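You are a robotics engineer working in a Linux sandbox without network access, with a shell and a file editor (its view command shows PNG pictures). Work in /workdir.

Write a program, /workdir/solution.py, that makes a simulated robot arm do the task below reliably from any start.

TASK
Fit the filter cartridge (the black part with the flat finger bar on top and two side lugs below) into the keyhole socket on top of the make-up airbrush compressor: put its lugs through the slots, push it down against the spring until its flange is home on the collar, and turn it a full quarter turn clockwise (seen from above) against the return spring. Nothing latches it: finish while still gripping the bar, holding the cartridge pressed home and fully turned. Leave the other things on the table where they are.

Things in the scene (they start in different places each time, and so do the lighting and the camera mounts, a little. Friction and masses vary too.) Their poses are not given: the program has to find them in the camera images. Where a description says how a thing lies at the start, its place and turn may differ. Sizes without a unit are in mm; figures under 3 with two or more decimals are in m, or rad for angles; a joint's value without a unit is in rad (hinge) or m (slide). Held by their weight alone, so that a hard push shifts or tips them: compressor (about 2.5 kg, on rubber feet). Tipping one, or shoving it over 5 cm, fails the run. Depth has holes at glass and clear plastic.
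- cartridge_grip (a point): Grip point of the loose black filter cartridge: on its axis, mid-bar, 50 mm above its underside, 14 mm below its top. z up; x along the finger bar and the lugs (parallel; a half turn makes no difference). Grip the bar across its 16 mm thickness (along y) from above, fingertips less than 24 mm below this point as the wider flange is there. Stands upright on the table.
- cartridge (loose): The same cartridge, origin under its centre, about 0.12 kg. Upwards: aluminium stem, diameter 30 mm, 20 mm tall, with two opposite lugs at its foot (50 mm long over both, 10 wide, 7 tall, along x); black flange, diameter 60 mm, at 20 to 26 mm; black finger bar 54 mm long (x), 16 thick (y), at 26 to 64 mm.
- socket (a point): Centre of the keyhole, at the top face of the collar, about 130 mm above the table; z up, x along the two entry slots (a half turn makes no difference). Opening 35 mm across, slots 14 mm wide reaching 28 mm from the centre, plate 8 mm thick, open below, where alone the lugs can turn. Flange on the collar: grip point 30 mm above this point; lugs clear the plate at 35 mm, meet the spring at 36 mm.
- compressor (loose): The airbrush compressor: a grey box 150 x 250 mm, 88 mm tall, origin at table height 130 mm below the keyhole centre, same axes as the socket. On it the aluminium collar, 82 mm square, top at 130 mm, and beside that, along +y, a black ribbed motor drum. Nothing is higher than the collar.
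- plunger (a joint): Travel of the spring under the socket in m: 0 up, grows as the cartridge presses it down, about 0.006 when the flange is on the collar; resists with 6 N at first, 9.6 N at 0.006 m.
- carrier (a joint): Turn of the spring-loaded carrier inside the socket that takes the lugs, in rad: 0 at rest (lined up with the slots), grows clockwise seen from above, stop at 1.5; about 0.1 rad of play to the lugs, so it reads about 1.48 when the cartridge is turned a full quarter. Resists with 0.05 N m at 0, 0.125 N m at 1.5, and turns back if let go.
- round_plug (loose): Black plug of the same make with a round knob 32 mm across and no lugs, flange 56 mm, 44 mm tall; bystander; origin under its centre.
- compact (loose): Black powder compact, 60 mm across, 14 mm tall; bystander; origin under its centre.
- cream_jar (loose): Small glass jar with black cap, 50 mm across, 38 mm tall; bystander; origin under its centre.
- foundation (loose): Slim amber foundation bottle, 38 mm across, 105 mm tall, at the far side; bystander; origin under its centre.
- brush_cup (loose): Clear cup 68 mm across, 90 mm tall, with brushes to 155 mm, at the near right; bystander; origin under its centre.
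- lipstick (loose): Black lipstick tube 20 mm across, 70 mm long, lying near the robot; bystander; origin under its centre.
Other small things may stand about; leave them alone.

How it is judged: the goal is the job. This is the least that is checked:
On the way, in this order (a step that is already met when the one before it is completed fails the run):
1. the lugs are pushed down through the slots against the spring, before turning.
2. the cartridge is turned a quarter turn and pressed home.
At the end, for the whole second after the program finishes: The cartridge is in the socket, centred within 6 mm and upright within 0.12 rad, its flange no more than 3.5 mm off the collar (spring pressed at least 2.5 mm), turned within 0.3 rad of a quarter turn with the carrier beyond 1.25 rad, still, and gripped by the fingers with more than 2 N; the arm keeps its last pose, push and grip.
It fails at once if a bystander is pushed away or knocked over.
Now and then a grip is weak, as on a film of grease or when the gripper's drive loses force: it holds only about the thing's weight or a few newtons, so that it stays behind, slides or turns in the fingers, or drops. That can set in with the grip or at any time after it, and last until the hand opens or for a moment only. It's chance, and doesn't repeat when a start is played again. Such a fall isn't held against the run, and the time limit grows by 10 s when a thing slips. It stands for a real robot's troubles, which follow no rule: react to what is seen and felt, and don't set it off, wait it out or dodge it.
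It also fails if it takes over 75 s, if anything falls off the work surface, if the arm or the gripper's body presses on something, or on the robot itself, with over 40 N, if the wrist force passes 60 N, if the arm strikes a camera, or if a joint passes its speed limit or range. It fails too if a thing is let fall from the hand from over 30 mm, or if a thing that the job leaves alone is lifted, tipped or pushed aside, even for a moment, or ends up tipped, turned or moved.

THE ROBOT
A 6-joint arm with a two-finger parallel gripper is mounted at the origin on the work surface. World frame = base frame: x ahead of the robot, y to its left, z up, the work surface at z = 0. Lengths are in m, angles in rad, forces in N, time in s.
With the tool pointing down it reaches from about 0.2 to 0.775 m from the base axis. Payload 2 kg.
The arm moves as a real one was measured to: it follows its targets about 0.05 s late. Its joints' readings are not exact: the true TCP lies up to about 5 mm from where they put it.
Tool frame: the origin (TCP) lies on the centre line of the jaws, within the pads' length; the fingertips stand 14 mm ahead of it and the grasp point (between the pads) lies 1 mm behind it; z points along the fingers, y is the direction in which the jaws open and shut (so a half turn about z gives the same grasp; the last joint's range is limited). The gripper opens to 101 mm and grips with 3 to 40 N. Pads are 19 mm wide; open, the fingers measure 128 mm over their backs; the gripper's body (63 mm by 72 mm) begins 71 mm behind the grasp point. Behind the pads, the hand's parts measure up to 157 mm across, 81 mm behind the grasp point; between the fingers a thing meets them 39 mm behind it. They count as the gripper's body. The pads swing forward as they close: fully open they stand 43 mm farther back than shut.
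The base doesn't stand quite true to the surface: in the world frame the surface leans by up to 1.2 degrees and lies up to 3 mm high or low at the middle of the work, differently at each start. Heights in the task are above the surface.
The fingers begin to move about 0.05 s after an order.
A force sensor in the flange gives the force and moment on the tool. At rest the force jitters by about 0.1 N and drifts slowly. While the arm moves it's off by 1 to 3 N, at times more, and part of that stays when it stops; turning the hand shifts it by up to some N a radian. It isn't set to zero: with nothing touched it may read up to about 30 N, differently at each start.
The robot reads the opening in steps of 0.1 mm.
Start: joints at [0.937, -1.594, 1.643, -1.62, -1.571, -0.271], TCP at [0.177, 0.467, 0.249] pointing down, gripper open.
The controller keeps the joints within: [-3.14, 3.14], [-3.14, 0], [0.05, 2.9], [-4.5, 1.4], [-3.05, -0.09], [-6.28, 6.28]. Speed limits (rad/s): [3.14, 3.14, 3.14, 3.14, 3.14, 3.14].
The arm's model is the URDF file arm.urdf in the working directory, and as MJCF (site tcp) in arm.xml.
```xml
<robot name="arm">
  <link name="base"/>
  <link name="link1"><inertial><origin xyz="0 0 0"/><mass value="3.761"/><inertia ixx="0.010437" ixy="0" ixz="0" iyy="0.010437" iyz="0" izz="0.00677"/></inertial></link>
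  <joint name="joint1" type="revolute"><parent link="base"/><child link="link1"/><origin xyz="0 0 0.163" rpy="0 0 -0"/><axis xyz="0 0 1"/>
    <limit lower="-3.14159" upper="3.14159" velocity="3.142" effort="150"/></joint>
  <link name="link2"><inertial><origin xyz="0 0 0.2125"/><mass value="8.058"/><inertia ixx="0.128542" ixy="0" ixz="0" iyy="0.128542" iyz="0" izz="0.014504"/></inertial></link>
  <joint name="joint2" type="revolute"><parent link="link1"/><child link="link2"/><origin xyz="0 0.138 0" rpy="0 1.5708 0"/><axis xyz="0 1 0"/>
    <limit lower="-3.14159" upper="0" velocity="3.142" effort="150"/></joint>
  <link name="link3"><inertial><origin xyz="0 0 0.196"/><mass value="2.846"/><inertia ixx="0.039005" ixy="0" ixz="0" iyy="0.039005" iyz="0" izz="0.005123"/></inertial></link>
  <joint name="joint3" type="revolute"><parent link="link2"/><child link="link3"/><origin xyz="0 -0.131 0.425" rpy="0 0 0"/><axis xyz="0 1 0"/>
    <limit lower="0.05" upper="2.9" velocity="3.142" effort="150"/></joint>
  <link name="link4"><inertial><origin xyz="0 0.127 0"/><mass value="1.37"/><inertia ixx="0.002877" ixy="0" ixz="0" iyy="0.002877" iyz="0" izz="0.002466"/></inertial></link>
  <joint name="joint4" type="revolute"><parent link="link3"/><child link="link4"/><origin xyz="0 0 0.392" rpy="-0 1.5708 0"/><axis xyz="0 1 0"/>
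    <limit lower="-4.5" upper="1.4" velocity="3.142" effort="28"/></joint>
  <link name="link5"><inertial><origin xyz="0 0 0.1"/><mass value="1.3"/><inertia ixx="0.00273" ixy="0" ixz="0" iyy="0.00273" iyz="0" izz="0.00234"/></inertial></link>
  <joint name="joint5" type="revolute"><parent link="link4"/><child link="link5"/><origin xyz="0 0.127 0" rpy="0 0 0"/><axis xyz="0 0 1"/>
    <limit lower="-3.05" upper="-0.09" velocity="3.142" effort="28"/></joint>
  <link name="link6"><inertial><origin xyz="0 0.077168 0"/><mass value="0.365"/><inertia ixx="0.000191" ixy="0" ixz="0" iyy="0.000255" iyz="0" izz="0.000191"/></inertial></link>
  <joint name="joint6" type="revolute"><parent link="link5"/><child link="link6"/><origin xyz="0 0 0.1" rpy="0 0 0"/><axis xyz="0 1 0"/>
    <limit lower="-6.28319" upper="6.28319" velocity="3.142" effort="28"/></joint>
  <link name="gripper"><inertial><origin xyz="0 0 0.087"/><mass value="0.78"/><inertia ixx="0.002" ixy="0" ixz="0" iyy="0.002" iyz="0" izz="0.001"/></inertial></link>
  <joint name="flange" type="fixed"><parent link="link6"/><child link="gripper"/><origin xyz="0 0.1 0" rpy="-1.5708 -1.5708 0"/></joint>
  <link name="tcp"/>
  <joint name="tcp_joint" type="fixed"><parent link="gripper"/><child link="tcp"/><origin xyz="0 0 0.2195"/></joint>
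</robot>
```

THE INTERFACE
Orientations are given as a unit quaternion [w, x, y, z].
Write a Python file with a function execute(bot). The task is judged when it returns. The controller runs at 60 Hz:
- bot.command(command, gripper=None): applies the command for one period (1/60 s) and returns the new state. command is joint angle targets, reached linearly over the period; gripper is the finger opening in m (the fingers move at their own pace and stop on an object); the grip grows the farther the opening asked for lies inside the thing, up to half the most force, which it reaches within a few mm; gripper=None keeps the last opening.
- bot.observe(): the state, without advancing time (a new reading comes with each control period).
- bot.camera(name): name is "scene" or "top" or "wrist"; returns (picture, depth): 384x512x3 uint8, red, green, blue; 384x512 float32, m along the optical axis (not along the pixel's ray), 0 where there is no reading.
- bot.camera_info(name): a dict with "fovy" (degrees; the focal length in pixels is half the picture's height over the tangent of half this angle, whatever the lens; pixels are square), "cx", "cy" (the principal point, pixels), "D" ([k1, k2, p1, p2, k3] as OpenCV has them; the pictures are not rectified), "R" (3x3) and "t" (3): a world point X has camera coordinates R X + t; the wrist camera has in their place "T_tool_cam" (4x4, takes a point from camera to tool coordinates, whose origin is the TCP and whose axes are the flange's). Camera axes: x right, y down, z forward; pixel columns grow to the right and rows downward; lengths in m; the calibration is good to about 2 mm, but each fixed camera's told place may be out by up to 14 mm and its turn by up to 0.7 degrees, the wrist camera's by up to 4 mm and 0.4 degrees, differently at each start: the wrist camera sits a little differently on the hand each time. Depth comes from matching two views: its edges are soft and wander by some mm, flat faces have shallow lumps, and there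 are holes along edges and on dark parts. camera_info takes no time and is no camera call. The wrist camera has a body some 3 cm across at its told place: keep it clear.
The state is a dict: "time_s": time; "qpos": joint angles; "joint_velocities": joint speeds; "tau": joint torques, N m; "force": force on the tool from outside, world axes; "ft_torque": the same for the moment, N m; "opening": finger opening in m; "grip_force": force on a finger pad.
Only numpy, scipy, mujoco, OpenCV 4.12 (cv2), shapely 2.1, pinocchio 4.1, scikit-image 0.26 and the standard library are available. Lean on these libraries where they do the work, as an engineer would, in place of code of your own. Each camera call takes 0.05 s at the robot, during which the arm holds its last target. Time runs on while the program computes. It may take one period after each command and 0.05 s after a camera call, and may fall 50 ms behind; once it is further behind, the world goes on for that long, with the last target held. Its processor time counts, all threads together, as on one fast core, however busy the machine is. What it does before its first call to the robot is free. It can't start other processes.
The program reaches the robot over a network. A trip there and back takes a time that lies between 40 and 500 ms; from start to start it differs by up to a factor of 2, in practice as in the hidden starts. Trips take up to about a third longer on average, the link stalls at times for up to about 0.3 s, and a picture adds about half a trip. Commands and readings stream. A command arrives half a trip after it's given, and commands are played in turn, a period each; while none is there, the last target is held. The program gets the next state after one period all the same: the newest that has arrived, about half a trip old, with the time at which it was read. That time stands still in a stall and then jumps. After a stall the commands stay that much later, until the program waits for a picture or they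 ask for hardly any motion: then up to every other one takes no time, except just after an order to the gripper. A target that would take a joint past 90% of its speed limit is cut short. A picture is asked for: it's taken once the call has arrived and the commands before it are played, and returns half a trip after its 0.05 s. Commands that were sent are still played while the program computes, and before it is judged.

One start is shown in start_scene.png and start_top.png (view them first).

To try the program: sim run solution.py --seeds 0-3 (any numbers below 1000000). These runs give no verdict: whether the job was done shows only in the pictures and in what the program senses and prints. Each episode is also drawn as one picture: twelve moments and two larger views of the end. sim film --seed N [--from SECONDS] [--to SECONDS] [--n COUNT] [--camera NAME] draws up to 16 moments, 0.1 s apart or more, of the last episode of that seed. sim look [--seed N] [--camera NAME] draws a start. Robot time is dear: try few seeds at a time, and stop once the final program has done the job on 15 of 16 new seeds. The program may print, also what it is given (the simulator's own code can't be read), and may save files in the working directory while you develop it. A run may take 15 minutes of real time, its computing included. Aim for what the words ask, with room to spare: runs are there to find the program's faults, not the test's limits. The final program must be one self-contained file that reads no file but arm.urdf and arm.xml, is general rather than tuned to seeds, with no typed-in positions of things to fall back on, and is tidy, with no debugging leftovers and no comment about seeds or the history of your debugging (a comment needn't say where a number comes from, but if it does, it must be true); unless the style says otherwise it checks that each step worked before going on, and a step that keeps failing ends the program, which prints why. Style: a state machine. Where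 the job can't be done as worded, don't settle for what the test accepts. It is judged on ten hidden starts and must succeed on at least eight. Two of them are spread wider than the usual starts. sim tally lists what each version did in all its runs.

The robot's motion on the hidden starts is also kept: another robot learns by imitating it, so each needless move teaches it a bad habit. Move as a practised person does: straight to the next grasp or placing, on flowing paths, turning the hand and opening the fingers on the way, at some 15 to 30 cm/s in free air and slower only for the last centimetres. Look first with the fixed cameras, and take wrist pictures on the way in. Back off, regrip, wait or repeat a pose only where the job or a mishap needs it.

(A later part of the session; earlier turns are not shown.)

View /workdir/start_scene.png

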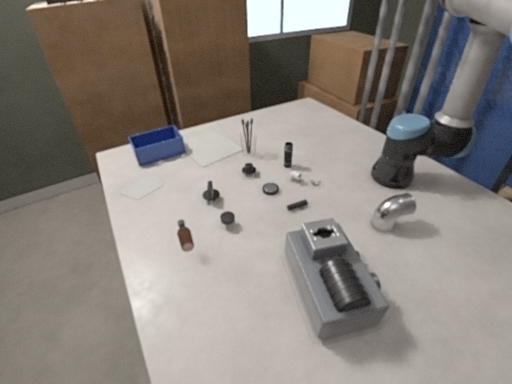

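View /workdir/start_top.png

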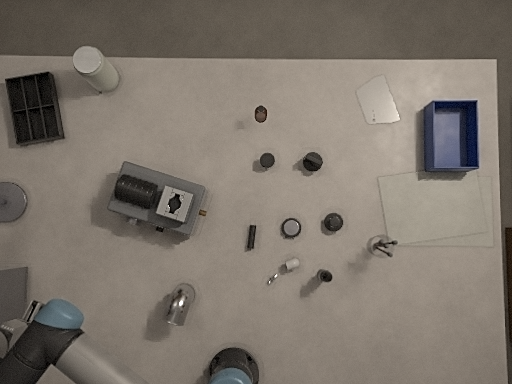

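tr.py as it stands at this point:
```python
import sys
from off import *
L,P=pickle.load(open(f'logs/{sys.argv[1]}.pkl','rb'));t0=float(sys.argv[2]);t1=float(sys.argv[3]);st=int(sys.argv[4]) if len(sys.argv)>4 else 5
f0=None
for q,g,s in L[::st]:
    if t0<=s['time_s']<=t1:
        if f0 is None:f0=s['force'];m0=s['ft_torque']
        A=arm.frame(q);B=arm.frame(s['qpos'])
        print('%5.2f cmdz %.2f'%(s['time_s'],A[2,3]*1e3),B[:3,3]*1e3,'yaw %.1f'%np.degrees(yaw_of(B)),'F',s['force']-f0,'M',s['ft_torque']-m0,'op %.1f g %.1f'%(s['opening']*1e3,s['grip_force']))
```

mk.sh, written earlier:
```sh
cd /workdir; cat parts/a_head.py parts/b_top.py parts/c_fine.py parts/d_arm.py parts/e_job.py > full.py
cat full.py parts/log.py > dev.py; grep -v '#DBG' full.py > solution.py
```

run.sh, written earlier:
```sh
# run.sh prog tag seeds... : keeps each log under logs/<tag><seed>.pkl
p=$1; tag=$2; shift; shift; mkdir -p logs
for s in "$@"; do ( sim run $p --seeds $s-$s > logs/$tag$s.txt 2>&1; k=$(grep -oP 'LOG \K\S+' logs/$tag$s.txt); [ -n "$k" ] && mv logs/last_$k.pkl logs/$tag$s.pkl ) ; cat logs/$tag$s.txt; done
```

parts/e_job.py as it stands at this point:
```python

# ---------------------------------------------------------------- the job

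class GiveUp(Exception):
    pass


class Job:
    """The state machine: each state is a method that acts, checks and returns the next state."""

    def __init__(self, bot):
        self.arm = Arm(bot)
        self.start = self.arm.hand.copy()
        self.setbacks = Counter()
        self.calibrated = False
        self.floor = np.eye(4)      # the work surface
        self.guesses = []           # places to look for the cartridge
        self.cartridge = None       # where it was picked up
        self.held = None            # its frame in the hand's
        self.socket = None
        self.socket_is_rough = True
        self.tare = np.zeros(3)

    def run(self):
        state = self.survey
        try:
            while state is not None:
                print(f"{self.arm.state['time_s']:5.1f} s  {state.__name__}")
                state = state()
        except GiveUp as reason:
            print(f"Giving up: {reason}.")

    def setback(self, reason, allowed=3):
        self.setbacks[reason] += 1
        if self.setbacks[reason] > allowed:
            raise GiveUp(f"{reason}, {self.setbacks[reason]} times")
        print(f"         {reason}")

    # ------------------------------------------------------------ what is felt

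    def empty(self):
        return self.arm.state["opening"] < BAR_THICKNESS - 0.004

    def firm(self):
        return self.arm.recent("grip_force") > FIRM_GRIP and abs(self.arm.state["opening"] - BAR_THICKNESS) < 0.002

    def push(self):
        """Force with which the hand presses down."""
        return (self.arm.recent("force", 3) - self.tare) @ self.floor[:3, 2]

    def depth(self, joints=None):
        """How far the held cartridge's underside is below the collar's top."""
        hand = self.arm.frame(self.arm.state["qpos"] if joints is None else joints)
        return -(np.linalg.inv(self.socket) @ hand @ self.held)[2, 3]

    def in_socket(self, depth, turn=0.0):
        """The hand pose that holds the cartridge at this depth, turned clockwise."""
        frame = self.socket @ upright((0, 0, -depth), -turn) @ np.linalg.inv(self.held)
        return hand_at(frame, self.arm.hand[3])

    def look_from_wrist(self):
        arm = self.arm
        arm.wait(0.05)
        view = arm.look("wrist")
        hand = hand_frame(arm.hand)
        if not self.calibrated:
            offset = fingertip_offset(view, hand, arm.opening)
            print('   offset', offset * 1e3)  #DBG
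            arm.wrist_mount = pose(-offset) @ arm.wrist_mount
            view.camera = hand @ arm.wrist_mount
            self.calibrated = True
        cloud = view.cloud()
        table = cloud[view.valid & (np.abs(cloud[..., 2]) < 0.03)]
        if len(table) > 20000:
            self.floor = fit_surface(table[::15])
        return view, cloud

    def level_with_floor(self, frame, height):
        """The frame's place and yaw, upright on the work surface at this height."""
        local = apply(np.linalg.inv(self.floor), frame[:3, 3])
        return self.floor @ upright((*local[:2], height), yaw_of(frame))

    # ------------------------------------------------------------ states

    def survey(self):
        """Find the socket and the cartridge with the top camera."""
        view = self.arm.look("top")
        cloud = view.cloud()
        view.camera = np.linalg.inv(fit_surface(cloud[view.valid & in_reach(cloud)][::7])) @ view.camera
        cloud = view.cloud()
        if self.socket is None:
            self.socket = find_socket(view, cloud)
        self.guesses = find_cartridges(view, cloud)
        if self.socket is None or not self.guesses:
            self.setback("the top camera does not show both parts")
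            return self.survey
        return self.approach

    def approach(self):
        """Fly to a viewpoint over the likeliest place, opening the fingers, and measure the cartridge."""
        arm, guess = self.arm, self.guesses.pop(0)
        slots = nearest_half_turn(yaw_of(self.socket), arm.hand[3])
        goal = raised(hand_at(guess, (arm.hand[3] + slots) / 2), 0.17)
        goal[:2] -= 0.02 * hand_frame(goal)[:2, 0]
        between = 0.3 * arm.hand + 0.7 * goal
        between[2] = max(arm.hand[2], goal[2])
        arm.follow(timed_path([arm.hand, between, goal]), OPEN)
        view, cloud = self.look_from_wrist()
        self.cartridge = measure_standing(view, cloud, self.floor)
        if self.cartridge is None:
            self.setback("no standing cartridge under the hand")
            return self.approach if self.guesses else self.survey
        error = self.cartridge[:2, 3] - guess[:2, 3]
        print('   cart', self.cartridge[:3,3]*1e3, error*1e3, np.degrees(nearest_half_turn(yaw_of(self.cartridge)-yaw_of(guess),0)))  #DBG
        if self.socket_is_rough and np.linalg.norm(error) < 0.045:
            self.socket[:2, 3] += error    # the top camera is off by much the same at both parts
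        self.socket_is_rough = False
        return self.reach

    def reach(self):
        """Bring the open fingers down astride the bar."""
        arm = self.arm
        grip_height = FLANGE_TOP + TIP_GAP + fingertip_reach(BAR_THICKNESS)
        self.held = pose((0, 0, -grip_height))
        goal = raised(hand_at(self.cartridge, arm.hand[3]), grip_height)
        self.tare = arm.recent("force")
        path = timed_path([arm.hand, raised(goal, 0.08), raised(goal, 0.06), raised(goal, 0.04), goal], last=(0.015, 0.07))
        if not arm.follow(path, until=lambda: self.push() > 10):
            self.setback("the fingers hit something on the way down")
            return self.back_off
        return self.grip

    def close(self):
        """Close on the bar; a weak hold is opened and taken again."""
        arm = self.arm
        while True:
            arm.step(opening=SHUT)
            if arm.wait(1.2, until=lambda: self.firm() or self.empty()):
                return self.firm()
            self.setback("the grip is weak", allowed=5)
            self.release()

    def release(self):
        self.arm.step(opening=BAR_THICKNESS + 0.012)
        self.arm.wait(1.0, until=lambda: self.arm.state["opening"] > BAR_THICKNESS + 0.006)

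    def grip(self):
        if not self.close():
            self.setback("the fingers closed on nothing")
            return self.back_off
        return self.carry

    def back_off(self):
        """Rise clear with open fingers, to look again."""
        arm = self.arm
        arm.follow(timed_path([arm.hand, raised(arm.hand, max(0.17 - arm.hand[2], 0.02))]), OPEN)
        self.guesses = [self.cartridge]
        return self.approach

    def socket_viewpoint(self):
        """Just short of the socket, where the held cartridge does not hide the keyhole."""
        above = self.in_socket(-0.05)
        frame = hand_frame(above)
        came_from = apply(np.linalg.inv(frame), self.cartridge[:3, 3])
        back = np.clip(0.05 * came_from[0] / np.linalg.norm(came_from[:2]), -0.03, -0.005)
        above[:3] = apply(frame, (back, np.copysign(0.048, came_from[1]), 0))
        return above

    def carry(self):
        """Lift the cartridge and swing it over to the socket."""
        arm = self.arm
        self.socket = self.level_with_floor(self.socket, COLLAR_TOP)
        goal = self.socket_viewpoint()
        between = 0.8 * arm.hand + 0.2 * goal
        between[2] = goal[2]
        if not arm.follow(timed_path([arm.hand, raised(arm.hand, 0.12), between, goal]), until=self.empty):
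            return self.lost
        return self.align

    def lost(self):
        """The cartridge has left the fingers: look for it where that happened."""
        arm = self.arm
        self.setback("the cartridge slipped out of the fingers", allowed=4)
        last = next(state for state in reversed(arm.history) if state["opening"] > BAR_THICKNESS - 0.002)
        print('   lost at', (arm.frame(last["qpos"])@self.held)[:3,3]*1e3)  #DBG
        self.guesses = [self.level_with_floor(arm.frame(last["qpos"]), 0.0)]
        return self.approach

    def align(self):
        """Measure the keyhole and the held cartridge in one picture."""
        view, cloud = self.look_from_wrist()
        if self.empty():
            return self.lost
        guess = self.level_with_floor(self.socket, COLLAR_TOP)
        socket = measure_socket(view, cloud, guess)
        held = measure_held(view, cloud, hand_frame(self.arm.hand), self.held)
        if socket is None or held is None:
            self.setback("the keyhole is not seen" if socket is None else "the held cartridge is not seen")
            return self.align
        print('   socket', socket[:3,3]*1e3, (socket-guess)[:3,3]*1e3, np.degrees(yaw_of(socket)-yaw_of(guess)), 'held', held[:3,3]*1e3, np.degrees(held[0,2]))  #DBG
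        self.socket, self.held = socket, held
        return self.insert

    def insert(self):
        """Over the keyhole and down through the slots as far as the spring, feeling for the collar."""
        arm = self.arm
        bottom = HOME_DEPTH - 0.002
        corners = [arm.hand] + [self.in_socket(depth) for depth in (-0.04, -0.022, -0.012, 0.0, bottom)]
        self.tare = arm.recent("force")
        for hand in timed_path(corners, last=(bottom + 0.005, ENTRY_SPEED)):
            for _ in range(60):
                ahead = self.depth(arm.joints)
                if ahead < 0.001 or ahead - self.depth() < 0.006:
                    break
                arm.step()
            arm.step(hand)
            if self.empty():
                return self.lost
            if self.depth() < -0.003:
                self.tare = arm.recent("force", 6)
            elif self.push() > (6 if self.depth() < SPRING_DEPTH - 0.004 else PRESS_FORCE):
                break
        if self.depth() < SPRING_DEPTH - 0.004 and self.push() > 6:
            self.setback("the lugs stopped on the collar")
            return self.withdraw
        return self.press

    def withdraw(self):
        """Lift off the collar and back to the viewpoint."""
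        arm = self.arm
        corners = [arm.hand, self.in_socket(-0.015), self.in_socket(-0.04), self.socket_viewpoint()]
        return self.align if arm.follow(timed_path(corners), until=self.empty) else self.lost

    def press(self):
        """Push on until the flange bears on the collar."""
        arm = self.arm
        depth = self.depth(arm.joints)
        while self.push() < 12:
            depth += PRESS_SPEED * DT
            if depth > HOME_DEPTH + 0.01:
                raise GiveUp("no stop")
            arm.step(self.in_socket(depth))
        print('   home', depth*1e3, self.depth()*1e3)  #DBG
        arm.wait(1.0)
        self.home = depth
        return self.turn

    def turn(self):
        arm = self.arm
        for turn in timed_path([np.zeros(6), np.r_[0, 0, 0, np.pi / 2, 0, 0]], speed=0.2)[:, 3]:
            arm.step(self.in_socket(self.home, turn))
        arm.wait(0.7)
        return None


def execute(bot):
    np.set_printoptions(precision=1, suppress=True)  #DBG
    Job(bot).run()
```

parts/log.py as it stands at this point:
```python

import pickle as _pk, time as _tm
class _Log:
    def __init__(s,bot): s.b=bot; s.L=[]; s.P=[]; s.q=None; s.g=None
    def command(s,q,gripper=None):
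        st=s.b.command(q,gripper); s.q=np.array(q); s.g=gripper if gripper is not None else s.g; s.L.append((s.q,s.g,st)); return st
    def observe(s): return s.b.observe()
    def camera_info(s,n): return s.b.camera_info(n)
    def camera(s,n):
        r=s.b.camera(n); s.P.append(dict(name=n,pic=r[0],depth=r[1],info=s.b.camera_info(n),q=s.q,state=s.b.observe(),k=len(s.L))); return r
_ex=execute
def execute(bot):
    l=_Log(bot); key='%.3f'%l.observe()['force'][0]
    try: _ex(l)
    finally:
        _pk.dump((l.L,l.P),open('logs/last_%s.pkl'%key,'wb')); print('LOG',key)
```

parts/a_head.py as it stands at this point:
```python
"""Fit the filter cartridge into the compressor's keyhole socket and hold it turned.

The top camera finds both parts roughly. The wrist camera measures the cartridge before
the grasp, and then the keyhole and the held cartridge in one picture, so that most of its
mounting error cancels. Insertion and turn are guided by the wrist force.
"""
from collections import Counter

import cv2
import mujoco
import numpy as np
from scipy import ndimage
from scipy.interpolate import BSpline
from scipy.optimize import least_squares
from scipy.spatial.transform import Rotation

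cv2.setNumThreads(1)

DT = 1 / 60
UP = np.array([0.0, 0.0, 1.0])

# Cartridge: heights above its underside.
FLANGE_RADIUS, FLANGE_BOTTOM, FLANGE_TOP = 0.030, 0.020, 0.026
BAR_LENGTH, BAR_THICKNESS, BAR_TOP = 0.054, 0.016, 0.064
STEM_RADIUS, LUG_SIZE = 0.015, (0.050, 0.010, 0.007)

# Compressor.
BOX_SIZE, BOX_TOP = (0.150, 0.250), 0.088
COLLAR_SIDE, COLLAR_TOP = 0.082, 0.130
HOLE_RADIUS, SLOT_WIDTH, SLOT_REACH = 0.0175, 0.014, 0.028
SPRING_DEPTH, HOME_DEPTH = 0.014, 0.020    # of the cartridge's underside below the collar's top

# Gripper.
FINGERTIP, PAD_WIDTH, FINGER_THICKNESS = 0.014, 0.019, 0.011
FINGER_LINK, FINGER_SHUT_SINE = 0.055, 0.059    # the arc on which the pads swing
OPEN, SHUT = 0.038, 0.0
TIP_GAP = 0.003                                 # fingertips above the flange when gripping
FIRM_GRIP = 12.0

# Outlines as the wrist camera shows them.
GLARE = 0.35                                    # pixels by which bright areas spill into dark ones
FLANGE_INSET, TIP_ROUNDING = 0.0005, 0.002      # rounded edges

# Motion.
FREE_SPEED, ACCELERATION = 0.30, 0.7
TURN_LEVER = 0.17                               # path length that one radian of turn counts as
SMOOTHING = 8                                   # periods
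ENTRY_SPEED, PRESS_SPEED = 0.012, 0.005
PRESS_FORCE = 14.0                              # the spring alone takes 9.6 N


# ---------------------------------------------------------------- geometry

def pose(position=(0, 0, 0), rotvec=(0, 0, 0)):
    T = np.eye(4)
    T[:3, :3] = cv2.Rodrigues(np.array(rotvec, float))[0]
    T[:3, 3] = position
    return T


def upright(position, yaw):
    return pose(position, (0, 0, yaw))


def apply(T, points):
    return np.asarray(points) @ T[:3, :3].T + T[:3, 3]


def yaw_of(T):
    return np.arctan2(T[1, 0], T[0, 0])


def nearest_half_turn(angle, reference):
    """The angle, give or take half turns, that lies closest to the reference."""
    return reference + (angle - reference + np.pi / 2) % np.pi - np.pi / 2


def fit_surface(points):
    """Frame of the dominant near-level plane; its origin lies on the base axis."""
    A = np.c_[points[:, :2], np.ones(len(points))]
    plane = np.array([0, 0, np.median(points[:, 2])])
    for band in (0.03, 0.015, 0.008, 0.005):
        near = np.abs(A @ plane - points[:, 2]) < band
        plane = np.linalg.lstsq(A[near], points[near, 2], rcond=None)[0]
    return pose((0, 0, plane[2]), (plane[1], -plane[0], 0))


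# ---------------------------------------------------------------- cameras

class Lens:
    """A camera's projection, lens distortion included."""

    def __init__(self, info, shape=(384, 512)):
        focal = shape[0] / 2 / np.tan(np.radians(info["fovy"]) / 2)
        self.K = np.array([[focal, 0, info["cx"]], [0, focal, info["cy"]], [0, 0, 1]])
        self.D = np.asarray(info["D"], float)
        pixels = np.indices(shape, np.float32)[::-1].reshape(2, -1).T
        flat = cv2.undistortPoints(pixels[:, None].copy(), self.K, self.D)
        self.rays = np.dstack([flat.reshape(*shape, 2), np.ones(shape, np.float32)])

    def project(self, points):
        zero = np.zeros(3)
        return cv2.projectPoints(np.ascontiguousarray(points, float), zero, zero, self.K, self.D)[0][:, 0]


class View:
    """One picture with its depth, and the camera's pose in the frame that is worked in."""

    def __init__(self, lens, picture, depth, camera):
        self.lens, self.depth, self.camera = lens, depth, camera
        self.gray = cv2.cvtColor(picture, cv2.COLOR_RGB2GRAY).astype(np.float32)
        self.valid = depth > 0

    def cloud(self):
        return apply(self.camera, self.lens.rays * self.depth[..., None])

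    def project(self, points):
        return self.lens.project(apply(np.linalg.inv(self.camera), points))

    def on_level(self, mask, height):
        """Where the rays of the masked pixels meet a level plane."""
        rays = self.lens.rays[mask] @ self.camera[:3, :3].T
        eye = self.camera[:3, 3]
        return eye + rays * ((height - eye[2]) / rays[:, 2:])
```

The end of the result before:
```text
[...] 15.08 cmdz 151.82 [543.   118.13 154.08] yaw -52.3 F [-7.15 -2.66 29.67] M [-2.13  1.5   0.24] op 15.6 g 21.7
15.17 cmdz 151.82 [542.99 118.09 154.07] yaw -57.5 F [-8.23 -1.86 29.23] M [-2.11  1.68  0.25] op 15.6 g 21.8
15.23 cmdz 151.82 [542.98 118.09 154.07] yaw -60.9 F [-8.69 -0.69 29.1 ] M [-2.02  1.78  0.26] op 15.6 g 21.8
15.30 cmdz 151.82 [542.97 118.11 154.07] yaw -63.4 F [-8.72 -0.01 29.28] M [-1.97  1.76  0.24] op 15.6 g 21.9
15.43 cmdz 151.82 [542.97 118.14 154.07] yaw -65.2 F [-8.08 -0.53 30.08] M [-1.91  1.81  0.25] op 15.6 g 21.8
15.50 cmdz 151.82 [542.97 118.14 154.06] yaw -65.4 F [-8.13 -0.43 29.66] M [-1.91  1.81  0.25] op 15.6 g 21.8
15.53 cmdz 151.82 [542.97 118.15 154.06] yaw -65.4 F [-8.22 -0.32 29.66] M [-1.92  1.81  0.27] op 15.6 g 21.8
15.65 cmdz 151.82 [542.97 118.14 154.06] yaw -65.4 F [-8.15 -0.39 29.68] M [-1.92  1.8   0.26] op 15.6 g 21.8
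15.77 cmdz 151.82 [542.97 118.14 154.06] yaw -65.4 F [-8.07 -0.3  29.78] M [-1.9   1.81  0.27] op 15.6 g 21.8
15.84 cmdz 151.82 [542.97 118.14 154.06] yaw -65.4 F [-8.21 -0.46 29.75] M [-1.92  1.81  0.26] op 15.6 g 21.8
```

```bash
cd /workdir; python - <<'E'
s=open('parts/e_job.py').read()
a=s.index("    def insert(self)");b=s.index("    def withdraw(self)")
s=s[:a]+'''    def insert(self):
        """Over the keyhole, down through the slots and home, feeling for the collar on the way."""
        arm = self.arm
        bottom = HOME_DEPTH + PRELOAD
        corners = [arm.hand] + [self.in_socket(depth) for depth in (-0.04, -0.022, -0.012, 0.0, bottom)]
        self.tare, self.turned = arm.recent("force"), 0.0
        for hand in timed_path(corners, last=(bottom + 0.006, ENTRY_SPEED)):
            if not self.felt_lately() and not arm.wait(1.0, until=self.felt_lately):
                self.setback("the arm does not follow")
                return self.withdraw
            arm.step(hand)
            if self.empty():
                return self.lost
            if self.depth() < -0.002:
                self.tare = arm.recent("force", 6)
            elif self.depth() < SPRING_DEPTH - 0.004 and self.push() > 6:
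                self.setback("the lugs stopped on the collar")
                return self.withdraw
            elif self.push() > HOME_FORCE:
                break
        arm.wait(SETTLE_TIME, until=lambda: self.push() > HOME_FORCE)
        return self.press

    def felt_lately(self):
        """Near contact, the commands may run only a few millimetres ahead of the readings."""
        commanded = self.depth(self.arm.joints)
        return commanded < 0.001 or commanded - self.depth() < 0.006

'''+s[b:]
a=s.index("    def press(self)");b=s.index("def execute")
s=s[:a]+'''    def press(self):
        """Correct the depth until the force shows the flange bearing on the collar."""
        arm = self.arm
        for _ in range(10):
            if self.empty():
                return self.lost
            if not self.firm():
                return self.regrip
            if HOME_FORCE < self.push() < 2 * PRESS_FORCE:
                if self.depth() > HOME_DEPTH - 0.003:
                    return self.hold if self.turned else self.turn
                self.setback("the cartridge jammed short of home")
                return self.turn_back if self.turned else self.withdraw
            depth = self.depth(arm.joints) + np.clip((PRESS_FORCE - self.push()) / STIFFNESS, -0.002, 0.002)
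            if self.push() < HOME_FORCE - 1.5:
                depth += 0.0005    # only the spring is felt so far
            print('   trim', self.push(), self.depth()*1e3)  #DBG
            arm.follow(timed_path([arm.hand, self.in_socket(depth, self.turned)], speed=ENTRY_SPEED))
            arm.wait(SETTLE_TIME)
        raise GiveUp("the flange does not come to bear on the collar")

    def regrip(self):
        """Take a weak grip afresh in the socket, where the cartridge cannot fall."""
        self.setback("the grip is weak", allowed=5)
        if self.turned:
            self.rotate(0.0)
        self.release()
        if not self.close():
            raise GiveUp("the bar cannot be gripped in the socket")
        return self.press

    def rotate(self, turn):
        """Turn about the cartridge's axis; False if it binds."""
        arm, depth = self.arm, self.depth(self.arm.joints)
        twist = arm.recent("ft_torque") @ self.floor[:3, 2]
        ends = np.zeros((2, 6))
        ends[:, 3] = self.turned, turn
        for self.turned in timed_path(ends, speed=TWIST_SPEED * TURN_LEVER)[:, 3]:
            arm.step(self.in_socket(depth, self.turned))
            if turn and abs(arm.recent("ft_torque") @ self.floor[:3, 2] - twist) > BINDING_TORQUE:
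                return False
        self.turned = turn
        return True

    def turn(self):
        """A quarter turn clockwise."""
        print('   home', self.push(), self.depth()*1e3)  #DBG
        if not self.rotate(np.pi / 2):
            self.setback("the turn binds", allowed=2)
            return self.turn_back
        self.arm.wait(1.0, until=self.arm.arrived)
        return self.press

    def turn_back(self):
        self.rotate(0.0)
        return self.withdraw

    def hold(self):
        """Make sure that push, grip and turn all stay."""
        arm = self.arm
        if arm.wait(0.2, until=lambda: not self.firm()):
            return self.press
        if not arm.arrived():
            raise GiveUp("the wrist has not completed the turn")
        print(f"Done: held home with {self.push():.0f} N, gripped with {arm.recent('grip_force'):.0f} N.")
        return None


'''+s[b:]
s=s.replace("        self.tare = np.zeros(3)\n","        self.tare = np.zeros(3)\n        self.turned = 0.0\n")
open('parts/e_job.py','w').write(s)
s=open('parts/a_head.py').read()
a=s.index("ENTRY_SPEED, PRESS");b=s.index("\n\n# ---",a)
s=s[:a]+'''ENTRY_SPEED, TWIST_SPEED = 0.013, 1.2
SETTLE_TIME = 0.5                               # for a command's effect to show in the readings

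# Contact.
STIFFNESS, PRELOAD = 9000.0, 0.0009             # of the arm pressing down; commanded depth beyond home
HOME_FORCE, PRESS_FORCE = 11.0, 14.0            # the spring alone takes 9.6 N
BINDING_TORQUE = 0.7
'''+s[b:]
open('parts/a_head.py','w').write(s)
s=open('parts/log.py').read()
s=s.replace("    try: _ex(l)\n","    try:\n        _ex(l)\n        l.camera('wrist')\n")
open('parts/log.py','w').write(s)
E
bash mk.sh; bash run.sh dev.py g 3 4 5 7 8 9 | grep -v -E 'LOG|1 run'
```

```text
seed 3: ran (16.91 s, 0.16 s of it while the program computed)
  peaks (forces smoothed over 0.04 s; joint_speed as a share of its limit): {'wrist_N': 22.53, 'joint_speed': 0.38}
  printed:
      0.0 s  survey
      0.3 s  approach
       offset [ 1.5 -0.8  3. ]
       cart [ 410.4 -241.6   -3.9] [2.6 8.3] -11.583685866885249
      4.0 s  reach
      5.2 s  grip
      5.7 s  carry
      8.0 s  align
       socket [440.6 209.9 129.9] [-3.   6.9  0.2] 0.36753228520918213 held [ -0.1   0.5 -42.6] 0.09423732953137774
      8.5 s  insert
     12.0 s  press
       trim 8.081149646925722 20.413718928078527
     12.7 s  turn
       home 19.15331129055903 20.77811347525388
     14.8 s  press
     14.8 s  hold
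    Done: held home with 22 N, gripped with 21 N.
seed 3 drawn, picture: /workdir/pics/film_18_3.png
seed 4: ran (17.09 s, 0.1 s of it while the program computed)
  peaks (forces smoothed over 0.04 s; joint_speed as a share of its limit): {'wrist_N': 19.11, 'joint_speed': 0.43}
  printed:
      0.0 s  survey
      0.4 s  approach
       offset [ 0.9 -0.7 -3. ]
       cart [ 623.6 -208.     4.3] [15.  -6.6] 0.356514071906016
      4.6 s  reach
      5.7 s  grip
      6.3 s  carry
      8.1 s  align
       socket [655.7  91.9 133.6] [-4.4  5.5  0.7] -2.546530606364596 held [  0.8   0.1 -41.7] 0.1525403622546889
      8.7 s  insert
     12.2 s  press
       trim 9.532997817364773 20.048242595761906
     12.9 s  turn
       home 13.353946979267702 20.166231161132178
     15.0 s  press
     15.0 s  hold
    Done: held home with 17 N, gripped with 21 N.
seed 4 drawn, picture: /workdir/pics/film_19_4.png
seed 5: ran (18.92 s, 0.09 s of it while the program computed)
  peaks (forces smoothed over 0.04 s; joint_speed as a share of its limit): {'wrist_N': 21.93, 'joint_speed': 0.38}
  printed:
      0.0 s  survey
      0.5 s  approach
       offset [ 3.2 -1.7 -1.7]
       cart [ 544.3 -347.    -3. ] [ 7.  -5.2] -2.5814688946305635
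      4.8 s  reach
      6.0 s  grip
      6.7 s  carry
      9.3 s  align
       socket [577.6 204.4 136.8] [-3.6  9.2  0.7] -1.1309337577152774 held [ -0.1   0.5 -42.2] 0.008677286232061574
     10.1 s  insert
     13.6 s  press
       trim 9.145011625606042 20.166869592918662
     14.4 s  turn
       home 17.54780242247347 20.368042517843783
     16.6 s  press
     16.6 s  hold
    Done: held home with 21 N, gripped with 21 N.
seed 5 drawn, picture: /workdir/pics/film_20_5.png
seed 7: ran (17.03 s, 0.15 s of it while the program computed)
  peaks (forces smoothed over 0.04 s; joint_speed as a share of its limit): {'wrist_N': 16.54, 'joint_speed': 0.38}
  printed:
      0.0 s  survey
      0.4 s  approach
       offset [1.  0.1 2.3]
       cart [ 421.8 -245.8   -0.6] [ 2.5 -0.5] 8.972702127641307
      4.2 s  reach
      5.4 s  grip
      6.0 s  carry
      8.1 s  align
       socket [474.5 159.3 136.7] [-3.4  5.8  0.3] -0.7618366853468248 held [  0.1   0.5 -42.4] 0.22745921525180912
      8.6 s  insert
     12.3 s  press
       trim 10.364295139231341 20.19835664980378
     12.9 s  turn
       home 14.429811617885095 20.307302935361683
     15.0 s  press
     15.0 s  hold
    Done: held home with 16 N, gripped with 20 N.
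seed 7 drawn, picture: /workdir/pics/film_21_7.png
seed 8: ran (18.75 s, 0.09 s of it while the program computed)
  peaks (forces smoothed over 0.04 s; joint_speed as a share of its limit): {'wrist_N': 27.29, 'joint_speed': 0.38}
  printed:
      0.0 s  survey
      0.5 s  approach
       offset [0.1 0.3 1.8]
       cart [ 441.7 -263.3    2.7] [ 1.5 -0.9] 14.364608632247261
      4.5 s  reach
      5.7 s  grip
      6.3 s  carry
      9.2 s  align
       socket [427.6 340.  133. ] [-3.1 12.9  0.2] -5.619936770105423 held [  0.1   0.4 -42.3] 0.09129434447383133
      9.9 s  insert
     13.6 s  press
       trim 8.478282445080932 20.364788912167253
     14.4 s  turn
       home 14.915600814325812 20.921600360164092
     16.5 s  press
     16.5 s  hold
    Done: held home with 24 N, gripped with 22 N.
seed 8 drawn, picture: /workdir/pics/film_22_8.png
seed 9: ran (15.46 s, 0.15 s of it while the program computed)
  peaks (forces smoothed over 0.04 s; joint_speed as a share of its limit): {'wrist_N': 23.85, 'joint_speed': 0.38}
  printed:
      0.0 s  survey
      0.3 s  approach
       offset [ 0.1 -2.4 -0.7]
       cart [ 516.3 -182.1    1.7] [ -5.7 -11. ] 13.81788059893592
      4.0 s  reach
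      5.2 s  grip
      5.7 s  carry
      7.7 s  align
       socket [517.9 109.5 130.6] [-2.7  7.6  1.6] -1.1142538775657522 held [ -0.9   0.2 -40.7] 0.35321450720682573
      8.2 s  insert
     11.3 s  press
     11.3 s  turn
       home 11.530281856297163 19.342915588272405
     13.5 s  press
     13.5 s  hold
    Done: held home with 23 N, gripped with 21 N.
seed 9 drawn, picture: /workdir/pics/film_23_9.png
```

View /workdir/pics/film_22_8.png

```bash
cd /workdir; python tr.py g8 12 20 6;  python tr.py g3 10.8 20 6; python tr.py g9 4.8 6 3
```

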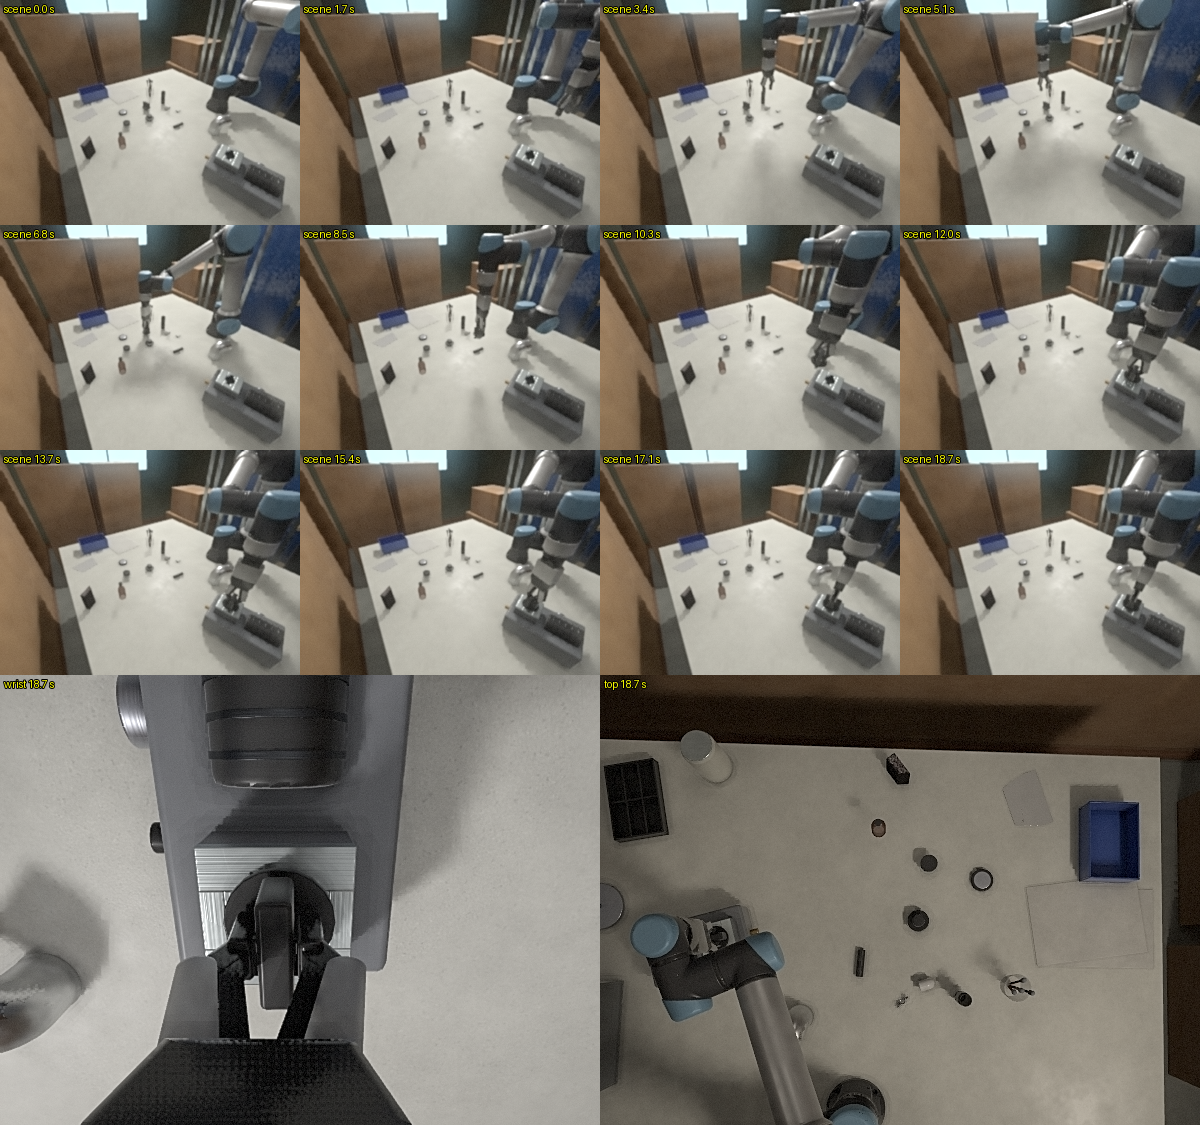

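```text
12.06 cmdz 166.04 [427.72 340.09 172.13] yaw -164.8 F [0. 0. 0.] M [0. 0. 0.] op 15.6 g 17.9
12.16 cmdz 164.95 [427.7  340.09 170.79] yaw -164.8 F [-1.22  0.45  0.7 ] M [-0.  0. -0.] op 15.6 g 17.9
12.28 cmdz 163.65 [427.69 340.11 169.16] yaw -164.8 F [-0.4   0.53  1.01] M [ 0.   -0.    0.01] op 15.6 g 17.9
12.38 cmdz 162.35 [427.68 340.12 167.97] yaw -164.8 F [-0.03  0.2   1.07] M [ 0.01 -0.02  0.01] op 15.6 g 17.9
12.48 cmdz 161.05 [427.69 340.13 166.56] yaw -164.8 F [0.07 0.29 0.98] M [ 0.   -0.01  0.01] op 15.6 g 17.9
12.58 cmdz 159.75 [427.68 340.14 165.27] yaw -164.8 F [-0.32  0.02  0.55] M [0.   0.   0.01] op 15.6 g 17.9
12.68 cmdz 158.45 [427.68 340.14 163.96] yaw -164.8 F [-0.46  0.41  0.33] M [0.   0.   0.01] op 15.6 g 17.9
12.78 cmdz 157.15 [427.68 340.15 162.66] yaw -164.8 F [0.08 0.59 0.49] M [0.01 0.02 0.02] op 15.6 g 17.9
12.88 cmdz 155.85 [427.67 340.16 161.36] yaw -164.8 F [-0.07  0.32  0.47] M [ 0.01  0.   -0.  ] op 15.6 g 17.9
12.97 cmdz 154.76 [427.75 340.21 160.31] yaw -164.8 F [-0.6   0.12  5.48] M [-0.1   0.22  0.01] op 15.6 g 18.6
13.06 cmdz 154.37 [427.87 340.27 159.5 ] yaw -164.8 F [-0.66 -0.03  5.55] M [-0.13  0.24  0.01] op 15.6 g 18.7
13.16 cmdz 154.36 [427.89 340.29 158.39] yaw -164.8 F [-0.67  0.24  6.69] M [-0.18  0.28  0.02] op 15.6 g 18.8
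13.28 cmdz 154.36 [427.93 340.31 156.84] yaw -164.8 F [-1.08  0.56  7.52] M [-0.21  0.34  0.01] op 15.6 g 18.9
13.38 cmdz 154.36 [427.95 340.33 155.74] yaw -164.8 F [-1.31 -0.23  8.19] M [-0.24  0.34  0.01] op 15.6 g 19.0
13.41 cmdz 154.36 [427.95 340.33 155.41] yaw -164.8 F [-1.34 -0.57  8.56] M [-0.24  0.36  0.01] op 15.6 g 19.0
13.50 cmdz 154.36 [427.95 340.33 154.92] yaw -164.8 F [-1.22 -0.39  8.59] M [-0.26  0.39  0.03] op 15.6 g 19.1
13.66 cmdz 154.26 [427.96 340.33 154.9 ] yaw -164.8 F [-1.52 -0.44  8.9 ] M [-0.27  0.42  0.02] op 15.6 g 19.1
13.75 cmdz 153.57 [427.96 340.34 154.91] yaw -164.8 F [-1.32 -0.53  8.75] M [-0.29  0.42  0.  ] op 15.6 g 19.1
13.87 cmdz 153.25 [427.96 340.33 154.91] yaw -164.8 F [-1.49 -0.39  8.85] M [-0.29  0.43  0.01] op 15.6 g 19.1
13.99 cmdz 153.25 [427.96 340.33 154.9 ] yaw -164.8 F [-1.08 -0.21  8.66] M [-0.24  0.37  0.  ] op 15.6 g 19.1
14.08 cmdz 153.25 [428.   340.36 154.6 ] yaw -164.8 F [-1.62 -0.04  8.82] M [-0.27  0.38  0.01] op 15.6 g 19.1
14.15 cmdz 153.25 [428.12 340.43 154.34] yaw -164.8 F [-2.54 -0.51 15.02] M [-0.39  0.67 -0.  ] op 15.6 g 19.9
14.25 cmdz 153.25 [428.22 340.48 154.33] yaw -164.8 F [-2.36 -0.52 15.26] M [-0.43  0.69 -0.  ] op 15.6 g 20.0
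14.38 cmdz 153.25 [428.22 340.48 154.34] yaw -164.8 F [-2.16 -0.6  15.11] M [-0.41  0.67 -0.01] op 15.6 g 20.0
14.46 cmdz 153.25 [428.22 340.48 154.34] yaw -164.8 F [-2.12 -0.53 15.13] M [-0.41  0.66 -0.  ] op 15.6 g 20.0
14.54 cmdz 153.25 [428.22 340.48 154.34] yaw -164.8 F [-2.31 -0.48 15.12] M [-0.42  0.66 -0.  ] op 15.6 g 20.0
14.64 cmdz 153.25 [428.22 340.48 154.34] yaw -164.8 F [-2.26 -0.54 15.21] M [-0.41  0.66 -0.  ] op 15.6 g 20.0
14.75 cmdz 153.25 [428.22 340.48 154.34] yaw -164.8 F [-2.25 -0.46 15.03] M [-0.41  0.66 -0.01] op 15.6 g 20.0
14.88 cmdz 153.25 [428.3  340.51 154.35] yaw -165.2 F [-1.14  0.19 13.17] M [-0.18  0.2   0.04] op 15.6 g 19.8
14.98 cmdz 153.25 [428.45 340.52 154.35] yaw -167.2 F [ 0.14  0.46 13.44] M [-0.09 -0.17  0.03] op 15.6 g 19.7
15.06 cmdz 153.24 [428.51 340.45 154.35] yaw -169.1 F [-0.04 -0.73 13.87] M [-0.44 -0.24  0.1 ] op 15.6 g 19.7
15.17 cmdz 153.24 [428.61 340.23 154.34] yaw -175.0 F [ 1.18 -2.87 13.57] M [-1.09 -0.3   0.11] op 15.6 g 19.6
15.25 cmdz 153.24 [428.68 340.03 154.34] yaw 179.4 F [ 0.36 -5.71 14.18] M [-1.65 -0.22  0.13] op 15.6 g 19.8
15.34 cmdz 153.24 [428.73 339.85 154.33] yaw 173.1 F [-0.45 -6.19 14.6 ] M [-1.99 -0.17  0.12] op 15.6 g 19.8
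15.47 cmdz 153.24 [428.78 339.72 154.34] yaw 163.9 F [-1.1  -8.13 16.2 ] M [-2.21 -0.02  0.14] op 15.6 g 19.8
15.59 cmdz 153.24 [428.77 339.65 154.33] yaw 155.9 F [-2.97 -8.87 15.61] M [-2.26  0.26  0.15] op 15.6 g 19.9
15.68 cmdz 153.24 [428.74 339.63 154.34] yaw 150.2 F [-2.43 -8.95 16.64] M [-2.3   0.44  0.15] op 15.6 g 19.9
15.78 cmdz 153.24 [428.67 339.6  154.32] yaw 142.7 F [ -3.59 -11.68  16.18] M [-2.31  0.76  0.15] op 15.6 g 20.0
15.88 cmdz 153.24 [428.62 339.51 154.31] yaw 136.4 F [ -5.21 -12.16  18.21] M [-2.6   1.1   0.16] op 15.6 g 20.2
15.97 cmdz 153.24 [428.5  339.43 154.31] yaw 129.5 F [ -8.3  -13.08  17.12] M [-2.65  1.65  0.15] op 15.6 g 20.2
16.08 cmdz 153.24 [428.34 339.43 154.3 ] yaw 122.1 F [-10.63 -13.53  18.47] M [-2.59  2.22  0.15] op 15.6 g 20.5
16.12 cmdz 153.24 [428.27 339.46 154.3 ] yaw 119.2 F [-11.83 -12.07  19.79] M [-2.54  2.42  0.16] op 15.6 g 20.5
16.23 cmdz 153.24 [428.15 339.52 154.3 ] yaw 112.8 F [-12.94 -12.22  20.52] M [-2.26  2.7   0.14] op 15.6 g 20.6
16.36 cmdz 153.24 [427.93 339.62 154.31] yaw 107.1 F [-16.91 -11.62  23.03] M [-2.24  3.89  0.32] op 15.6 g 21.3
16.45 cmdz 153.24 [427.63 339.63 154.32] yaw 105.5 F [-19.56 -12.36  24.35] M [-2.45  4.62  0.4 ] op 15.6 g 21.8
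16.58 cmdz 153.24 [427.54 339.63 154.34] yaw 105.2 F [-19.81 -12.6   24.46] M [-2.46  4.67  0.4 ] op 15.6 g 21.8
16.66 cmdz 153.24 [427.54 339.63 154.33] yaw 105.2 F [-19.67 -12.65  24.27] M [-2.46  4.67  0.41] op 15.6 g 21.8
10.86 cmdz 158.13 [439.61 210.02 162.47] yaw 3.4 F [0. 0. 0.] M [0. 0. 0.] op 15.6 g 18.1
10.97 cmdz 156.83 [439.65 210.04 160.96] yaw 3.4 F [-0.01 -0.23 -0.07] M [-0.  0.  0.] op 15.6 g 18.1
11.07 cmdz 155.53 [439.67 210.05 159.76] yaw 3.4 F [-0.12 -0.12 -0.2 ] M [-0.   -0.01  0.01] op 15.6 g 18.1
11.17 cmdz 154.23 [439.71 210.06 158.47] yaw 3.4 F [-0.14 -0.18 -0.2 ] M [-0.   -0.    0.01] op 15.6 g 18.1
11.26 cmdz 152.93 [439.9  210.11 157.52] yaw 3.4 F [-1.09 -0.43  5.21] M [-0.08  0.29  0.01] op 15.6 g 18.9
11.36 cmdz 151.92 [440.   210.13 156.58] yaw 3.4 F [-1.32 -0.34  5.77] M [-0.08  0.33  0.  ] op 15.6 g 19.0
11.48 cmdz 151.61 [440.06 210.15 155.03] yaw 3.4 F [-2.06 -0.47  6.2 ] M [-0.1   0.37  0.  ] op 15.6 g 19.1
11.59 cmdz 151.61 [440.13 210.16 153.68] yaw 3.4 F [-1.8  -0.55  7.24] M [-0.12  0.41  0.01] op 15.6 g 19.2
11.66 cmdz 151.61 [440.16 210.17 152.9 ] yaw 3.4 F [-1.6  -0.61  7.94] M [-0.13  0.44  0.01] op 15.6 g 19.3
11.75 cmdz 151.61 [440.18 210.18 152.22] yaw 3.4 F [-1.88 -0.74  7.83] M [-0.15  0.46  0.01] op 15.6 g 19.3
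11.88 cmdz 151.61 [440.2  210.19 152.1 ] yaw 3.4 F [-2.   -0.59  8.39] M [-0.17  0.52  0.  ] op 15.6 g 19.4
11.97 cmdz 151.61 [440.19 210.18 152.1 ] yaw 3.4 F [-2.03 -0.71  8.07] M [-0.17  0.52  0.  ] op 15.6 g 19.4
12.07 cmdz 151.42 [440.19 210.18 152.1 ] yaw 3.4 F [-1.95 -0.79  8.1 ] M [-0.16  0.53  0.01] op 15.6 g 19.4
12.18 cmdz 150.68 [440.19 210.18 152.1 ] yaw 3.4 F [-2.19 -0.73  8.26] M [-0.16  0.52  0.01] op 15.6 g 19.4
12.26 cmdz 150.45 [440.19 210.18 152.1 ] yaw 3.4 F [-1.79 -0.64  8.32] M [-0.16  0.52  0.01] op 15.6 g 19.4
12.37 cmdz 150.45 [440.24 210.2  151.94] yaw 3.4 F [-1.98 -0.76  8.54] M [-0.15  0.48  0.  ] op 15.6 g 19.4
12.47 cmdz 150.45 [440.61 210.26 151.73] yaw 3.4 F [-4.05 -1.13 19.79] M [-0.32  1.08  0.01] op 15.6 g 20.9
12.58 cmdz 150.45 [440.68 210.28 151.74] yaw 3.4 F [-4.02 -0.95 19.25] M [-0.3   1.11  0.  ] op 15.6 g 21.1
12.69 cmdz 150.45 [440.68 210.28 151.74] yaw 3.4 F [-4.   -0.76 19.16] M [-0.29  1.09 -0.01] op 15.6 g 21.0
12.75 cmdz 150.45 [440.69 210.28 151.74] yaw 3.4 F [-3.97 -1.18 19.21] M [-0.29  1.09  0.01] op 15.6 g 21.0
12.85 cmdz 150.45 [440.68 210.28 151.75] yaw 3.4 F [-3.86 -1.05 19.  ] M [-0.28  1.08 -0.  ] op 15.6 g 21.0
12.99 cmdz 150.45 [440.68 210.28 151.74] yaw 3.4 F [-3.97 -0.84 19.05] M [-0.29  1.09 -0.01] op 15.6 g 21.0
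13.09 cmdz 150.45 [440.71 210.28 151.74] yaw 3.3 F [-3.2  -0.59 18.56] M [-0.24  0.85  0.03] op 15.6 g 20.8
13.18 cmdz 150.45 [440.8  210.3  151.75] yaw 2.9 F [-1.88 -0.46 17.64] M [-0.14  0.46  0.05] op 15.6 g 20.7
13.28 cmdz 150.45 [440.91 210.28 151.76] yaw 1.0 F [-1.11 -1.73 16.92] M [-0.18  0.12  0.05] op 15.6 g 20.6
13.39 cmdz 150.45 [440.99 210.13 151.76] yaw -4.2 F [-0.95 -2.65 17.63] M [-0.67  0.18  0.08] op 15.6 g 20.7
13.45 cmdz 150.46 [441.02 210.08 151.76] yaw -7.8 F [-0.91 -3.08 17.93] M [-0.85  0.21  0.08] op 15.6 g 20.7
13.53 cmdz 150.46 [441.06 210.01 151.76] yaw -12.9 F [-1.12 -4.21 16.61] M [-1.04  0.29  0.09] op 15.6 g 20.7
13.67 cmdz 150.46 [441.11 209.87 151.76] yaw -22.7 F [-2.33 -5.49 18.78] M [-1.42  0.53  0.11] op 15.6 g 20.8
13.78 cmdz 150.46 [441.13 209.77 151.76] yaw -30.7 F [-3.36 -6.96 20.73] M [-1.68  0.75  0.12] op 15.6 g 20.9
13.89 cmdz 150.46 [441.15 209.68 151.76] yaw -38.1 F [-4.51 -7.71 19.77] M [-1.87  0.98  0.12] op 15.6 g 21.0
13.98 cmdz 150.46 [441.16 209.61 151.76] yaw -44.4 F [-5.51 -6.85 20.5 ] M [-1.97  1.16  0.13] op 15.6 g 21.0
14.08 cmdz 150.46 [441.15 209.6  151.76] yaw -51.3 F [-6.76 -6.48 21.04] M [-1.89  1.36  0.14] op 15.6 g 21.1
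14.18 cmdz 150.46 [441.14 209.59 151.76] yaw -57.6 F [-5.65 -7.11 21.03] M [-1.84  1.52  0.16] op 15.6 g 21.1
14.29 cmdz 150.46 [441.13 209.6  151.76] yaw -65.6 F [-6.27 -5.82 21.23] M [-1.67  1.75  0.19] op 15.6 g 21.1
14.39 cmdz 150.46 [441.1  209.6  151.75] yaw -72.4 F [-7.65 -6.26 22.22] M [-1.53  1.9   0.18] op 15.6 g 21.2
14.49 cmdz 150.46 [441.09 209.63 151.75] yaw -77.4 F [-7.7  -4.9  21.54] M [-1.4   1.98  0.2 ] op 15.6 g 21.2
14.59 cmdz 150.46 [441.07 209.66 151.75] yaw -82.6 F [-8.59 -5.31 22.07] M [-1.24  2.06  0.19] op 15.6 g 21.2
14.67 cmdz 150.46 [441.06 209.68 151.75] yaw -85.1 F [-8.38 -4.64 21.69] M [-1.15  2.08  0.2 ] op 15.6 g 21.2
14.76 cmdz 150.46 [441.03 209.72 151.74] yaw -86.3 F [-9.32 -3.81 21.98] M [-0.99  2.2   0.24] op 15.6 g 21.3
14.88 cmdz 150.46 [440.99 209.73 151.74] yaw -86.5 F [-9.51 -4.4  21.88] M [-1.02  2.26  0.27] op 15.6 g 21.3
14.93 cmdz 150.46 [440.99 209.73 151.73] yaw -86.5 F [-9.45 -4.42 22.07] M [-1.03  2.28  0.26] op 15.6 g 21.3
 4.84 cmdz 58.45 [ 516.98 -181.4   102.69] yaw 127.7 F [0. 0. 0.] M [0. 0. 0.] op 38.0 g 0.0
 4.89 cmdz 54.70 [ 517.05 -181.58   93.28] yaw 128.0 F [1.52 1.08 3.83] M [-0.15 -0.23 -0.01] op 38.0 g 0.0
 4.94 cmdz 51.20 [ 516.9  -181.64   82.92] yaw 128.0 F [0.19 0.04 1.58] M [-0.11 -0.21 -0.02] op 38.0 g 0.0
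 4.99 cmdz 47.92 [ 516.69 -181.59   73.84] yaw 128.0 F [ 0.99 -0.76  1.46] M [-0.1  -0.21 -0.02] op 38.0 g 0.0
 5.03 cmdz 45.44 [ 516.6  -181.6    67.69] yaw 128.0 F [ 1.71 -0.89  0.8 ] M [-0.12 -0.22 -0.01] op 38.0 g 0.0
 5.08 cmdz 44.07 [ 516.55 -181.63   61.93] yaw 128.0 F [1.11 0.57 1.67] M [-0.12 -0.21 -0.01] op 38.0 g 0.0
 5.13 cmdz 43.64 [ 516.56 -181.69   57.53] yaw 128.0 F [ 0.57 -0.25  2.21] M [-0.11 -0.21 -0.01] op 38.0 g 0.0
 5.18 cmdz 43.59 [ 516.61 -181.76   53.91] yaw 128.0 F [0.55 0.16 2.01] M [-0.13 -0.22  0.01] op 38.0 g 0.0
 5.24 cmdz 43.59 [ 516.65 -181.83   50.  ] yaw 128.0 F [ 1.51 -0.06  2.07] M [-0.14 -0.22  0.  ] op 38.0 g 0.0
 5.29 cmdz 43.59 [ 516.6  -181.83   46.99] yaw 128.0 F [ 1.46 -0.53  1.69] M [-0.12 -0.22 -0.01] op 38.0 g 0.0
 5.34 cmdz 43.59 [ 516.58 -181.84   44.84] yaw 128.0 F [ 1.58 -0.63  1.44] M [-0.12 -0.23 -0.  ] op 38.0 g 0.0
 5.39 cmdz 43.59 [ 516.48 -181.79   43.86] yaw 128.0 F [ 1.57 -0.16  1.81] M [-0.1  -0.19  0.  ] op 38.0 g 0.0
 5.44 cmdz 43.59 [ 516.57 -181.85   43.59] yaw 128.0 F [ 1.43 -0.21  1.83] M [-0.13 -0.21 -0.  ] op 38.0 g 0.0
 5.46 cmdz 43.59 [ 516.58 -181.86   43.54] yaw 128.0 F [ 1.67 -0.59  2.09] M [-0.13 -0.22 -0.01] op 38.0 g 0.0
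 5.51 cmdz 43.59 [ 516.61 -181.87   43.52] yaw 128.0 F [ 1.36 -0.21  2.02] M [-0.12 -0.22 -0.  ] op 35.9 g 0.0
 5.59 cmdz 43.59 [ 516.63 -181.88   43.57] yaw 128.0 F [ 1.28 -0.61  1.91] M [-0.12 -0.23 -0.  ] op 25.6 g 0.0
 5.62 cmdz 43.59 [ 516.64 -181.89   43.58] yaw 128.0 F [ 1.41 -0.38  2.01] M [-0.12 -0.22 -0.  ] op 22.4 g 0.0
 5.66 cmdz 43.59 [ 516.64 -181.89   43.58] yaw 128.0 F [ 1.1  -0.38  2.03] M [-0.12 -0.22 -0.  ] op 17.2 g 0.0
 5.72 cmdz 43.59 [ 516.73 -181.94   43.69] yaw 128.0 F [ 1.54 -0.24  2.47] M [-0.12 -0.27 -0.  ] op 15.6 g 18.2
 5.77 cmdz 43.69 [ 516.73 -181.94   43.69] yaw 128.0 F [ 1.77 -0.25  3.15] M [-0.13 -0.27 -0.  ] op 15.6 g 18.3
 5.85 cmdz 44.23 [ 516.74 -181.95   43.7 ] yaw 128.0 F [ 1.53 -0.28  2.98] M [-0.14 -0.27 -0.  ] op 15.6 g 18.3
 5.88 cmdz 45.84 [ 516.73 -181.95   43.69] yaw 128.0 F [ 1.64 -0.51  2.67] M [-0.14 -0.28  0.01] op 15.6 g 18.3
 5.92 cmdz 49.01 [ 516.73 -181.94   43.7 ] yaw 128.0 F [ 1.53 -0.45  2.89] M [-0.14 -0.28 -0.01] op 15.6 g 18.3
 5.97 cmdz 53.96 [ 516.73 -181.93   43.69] yaw 128.0 F [ 1.53 -0.33  2.8 ] M [-0.14 -0.28 -0.01] op 15.6 g 18.3
```

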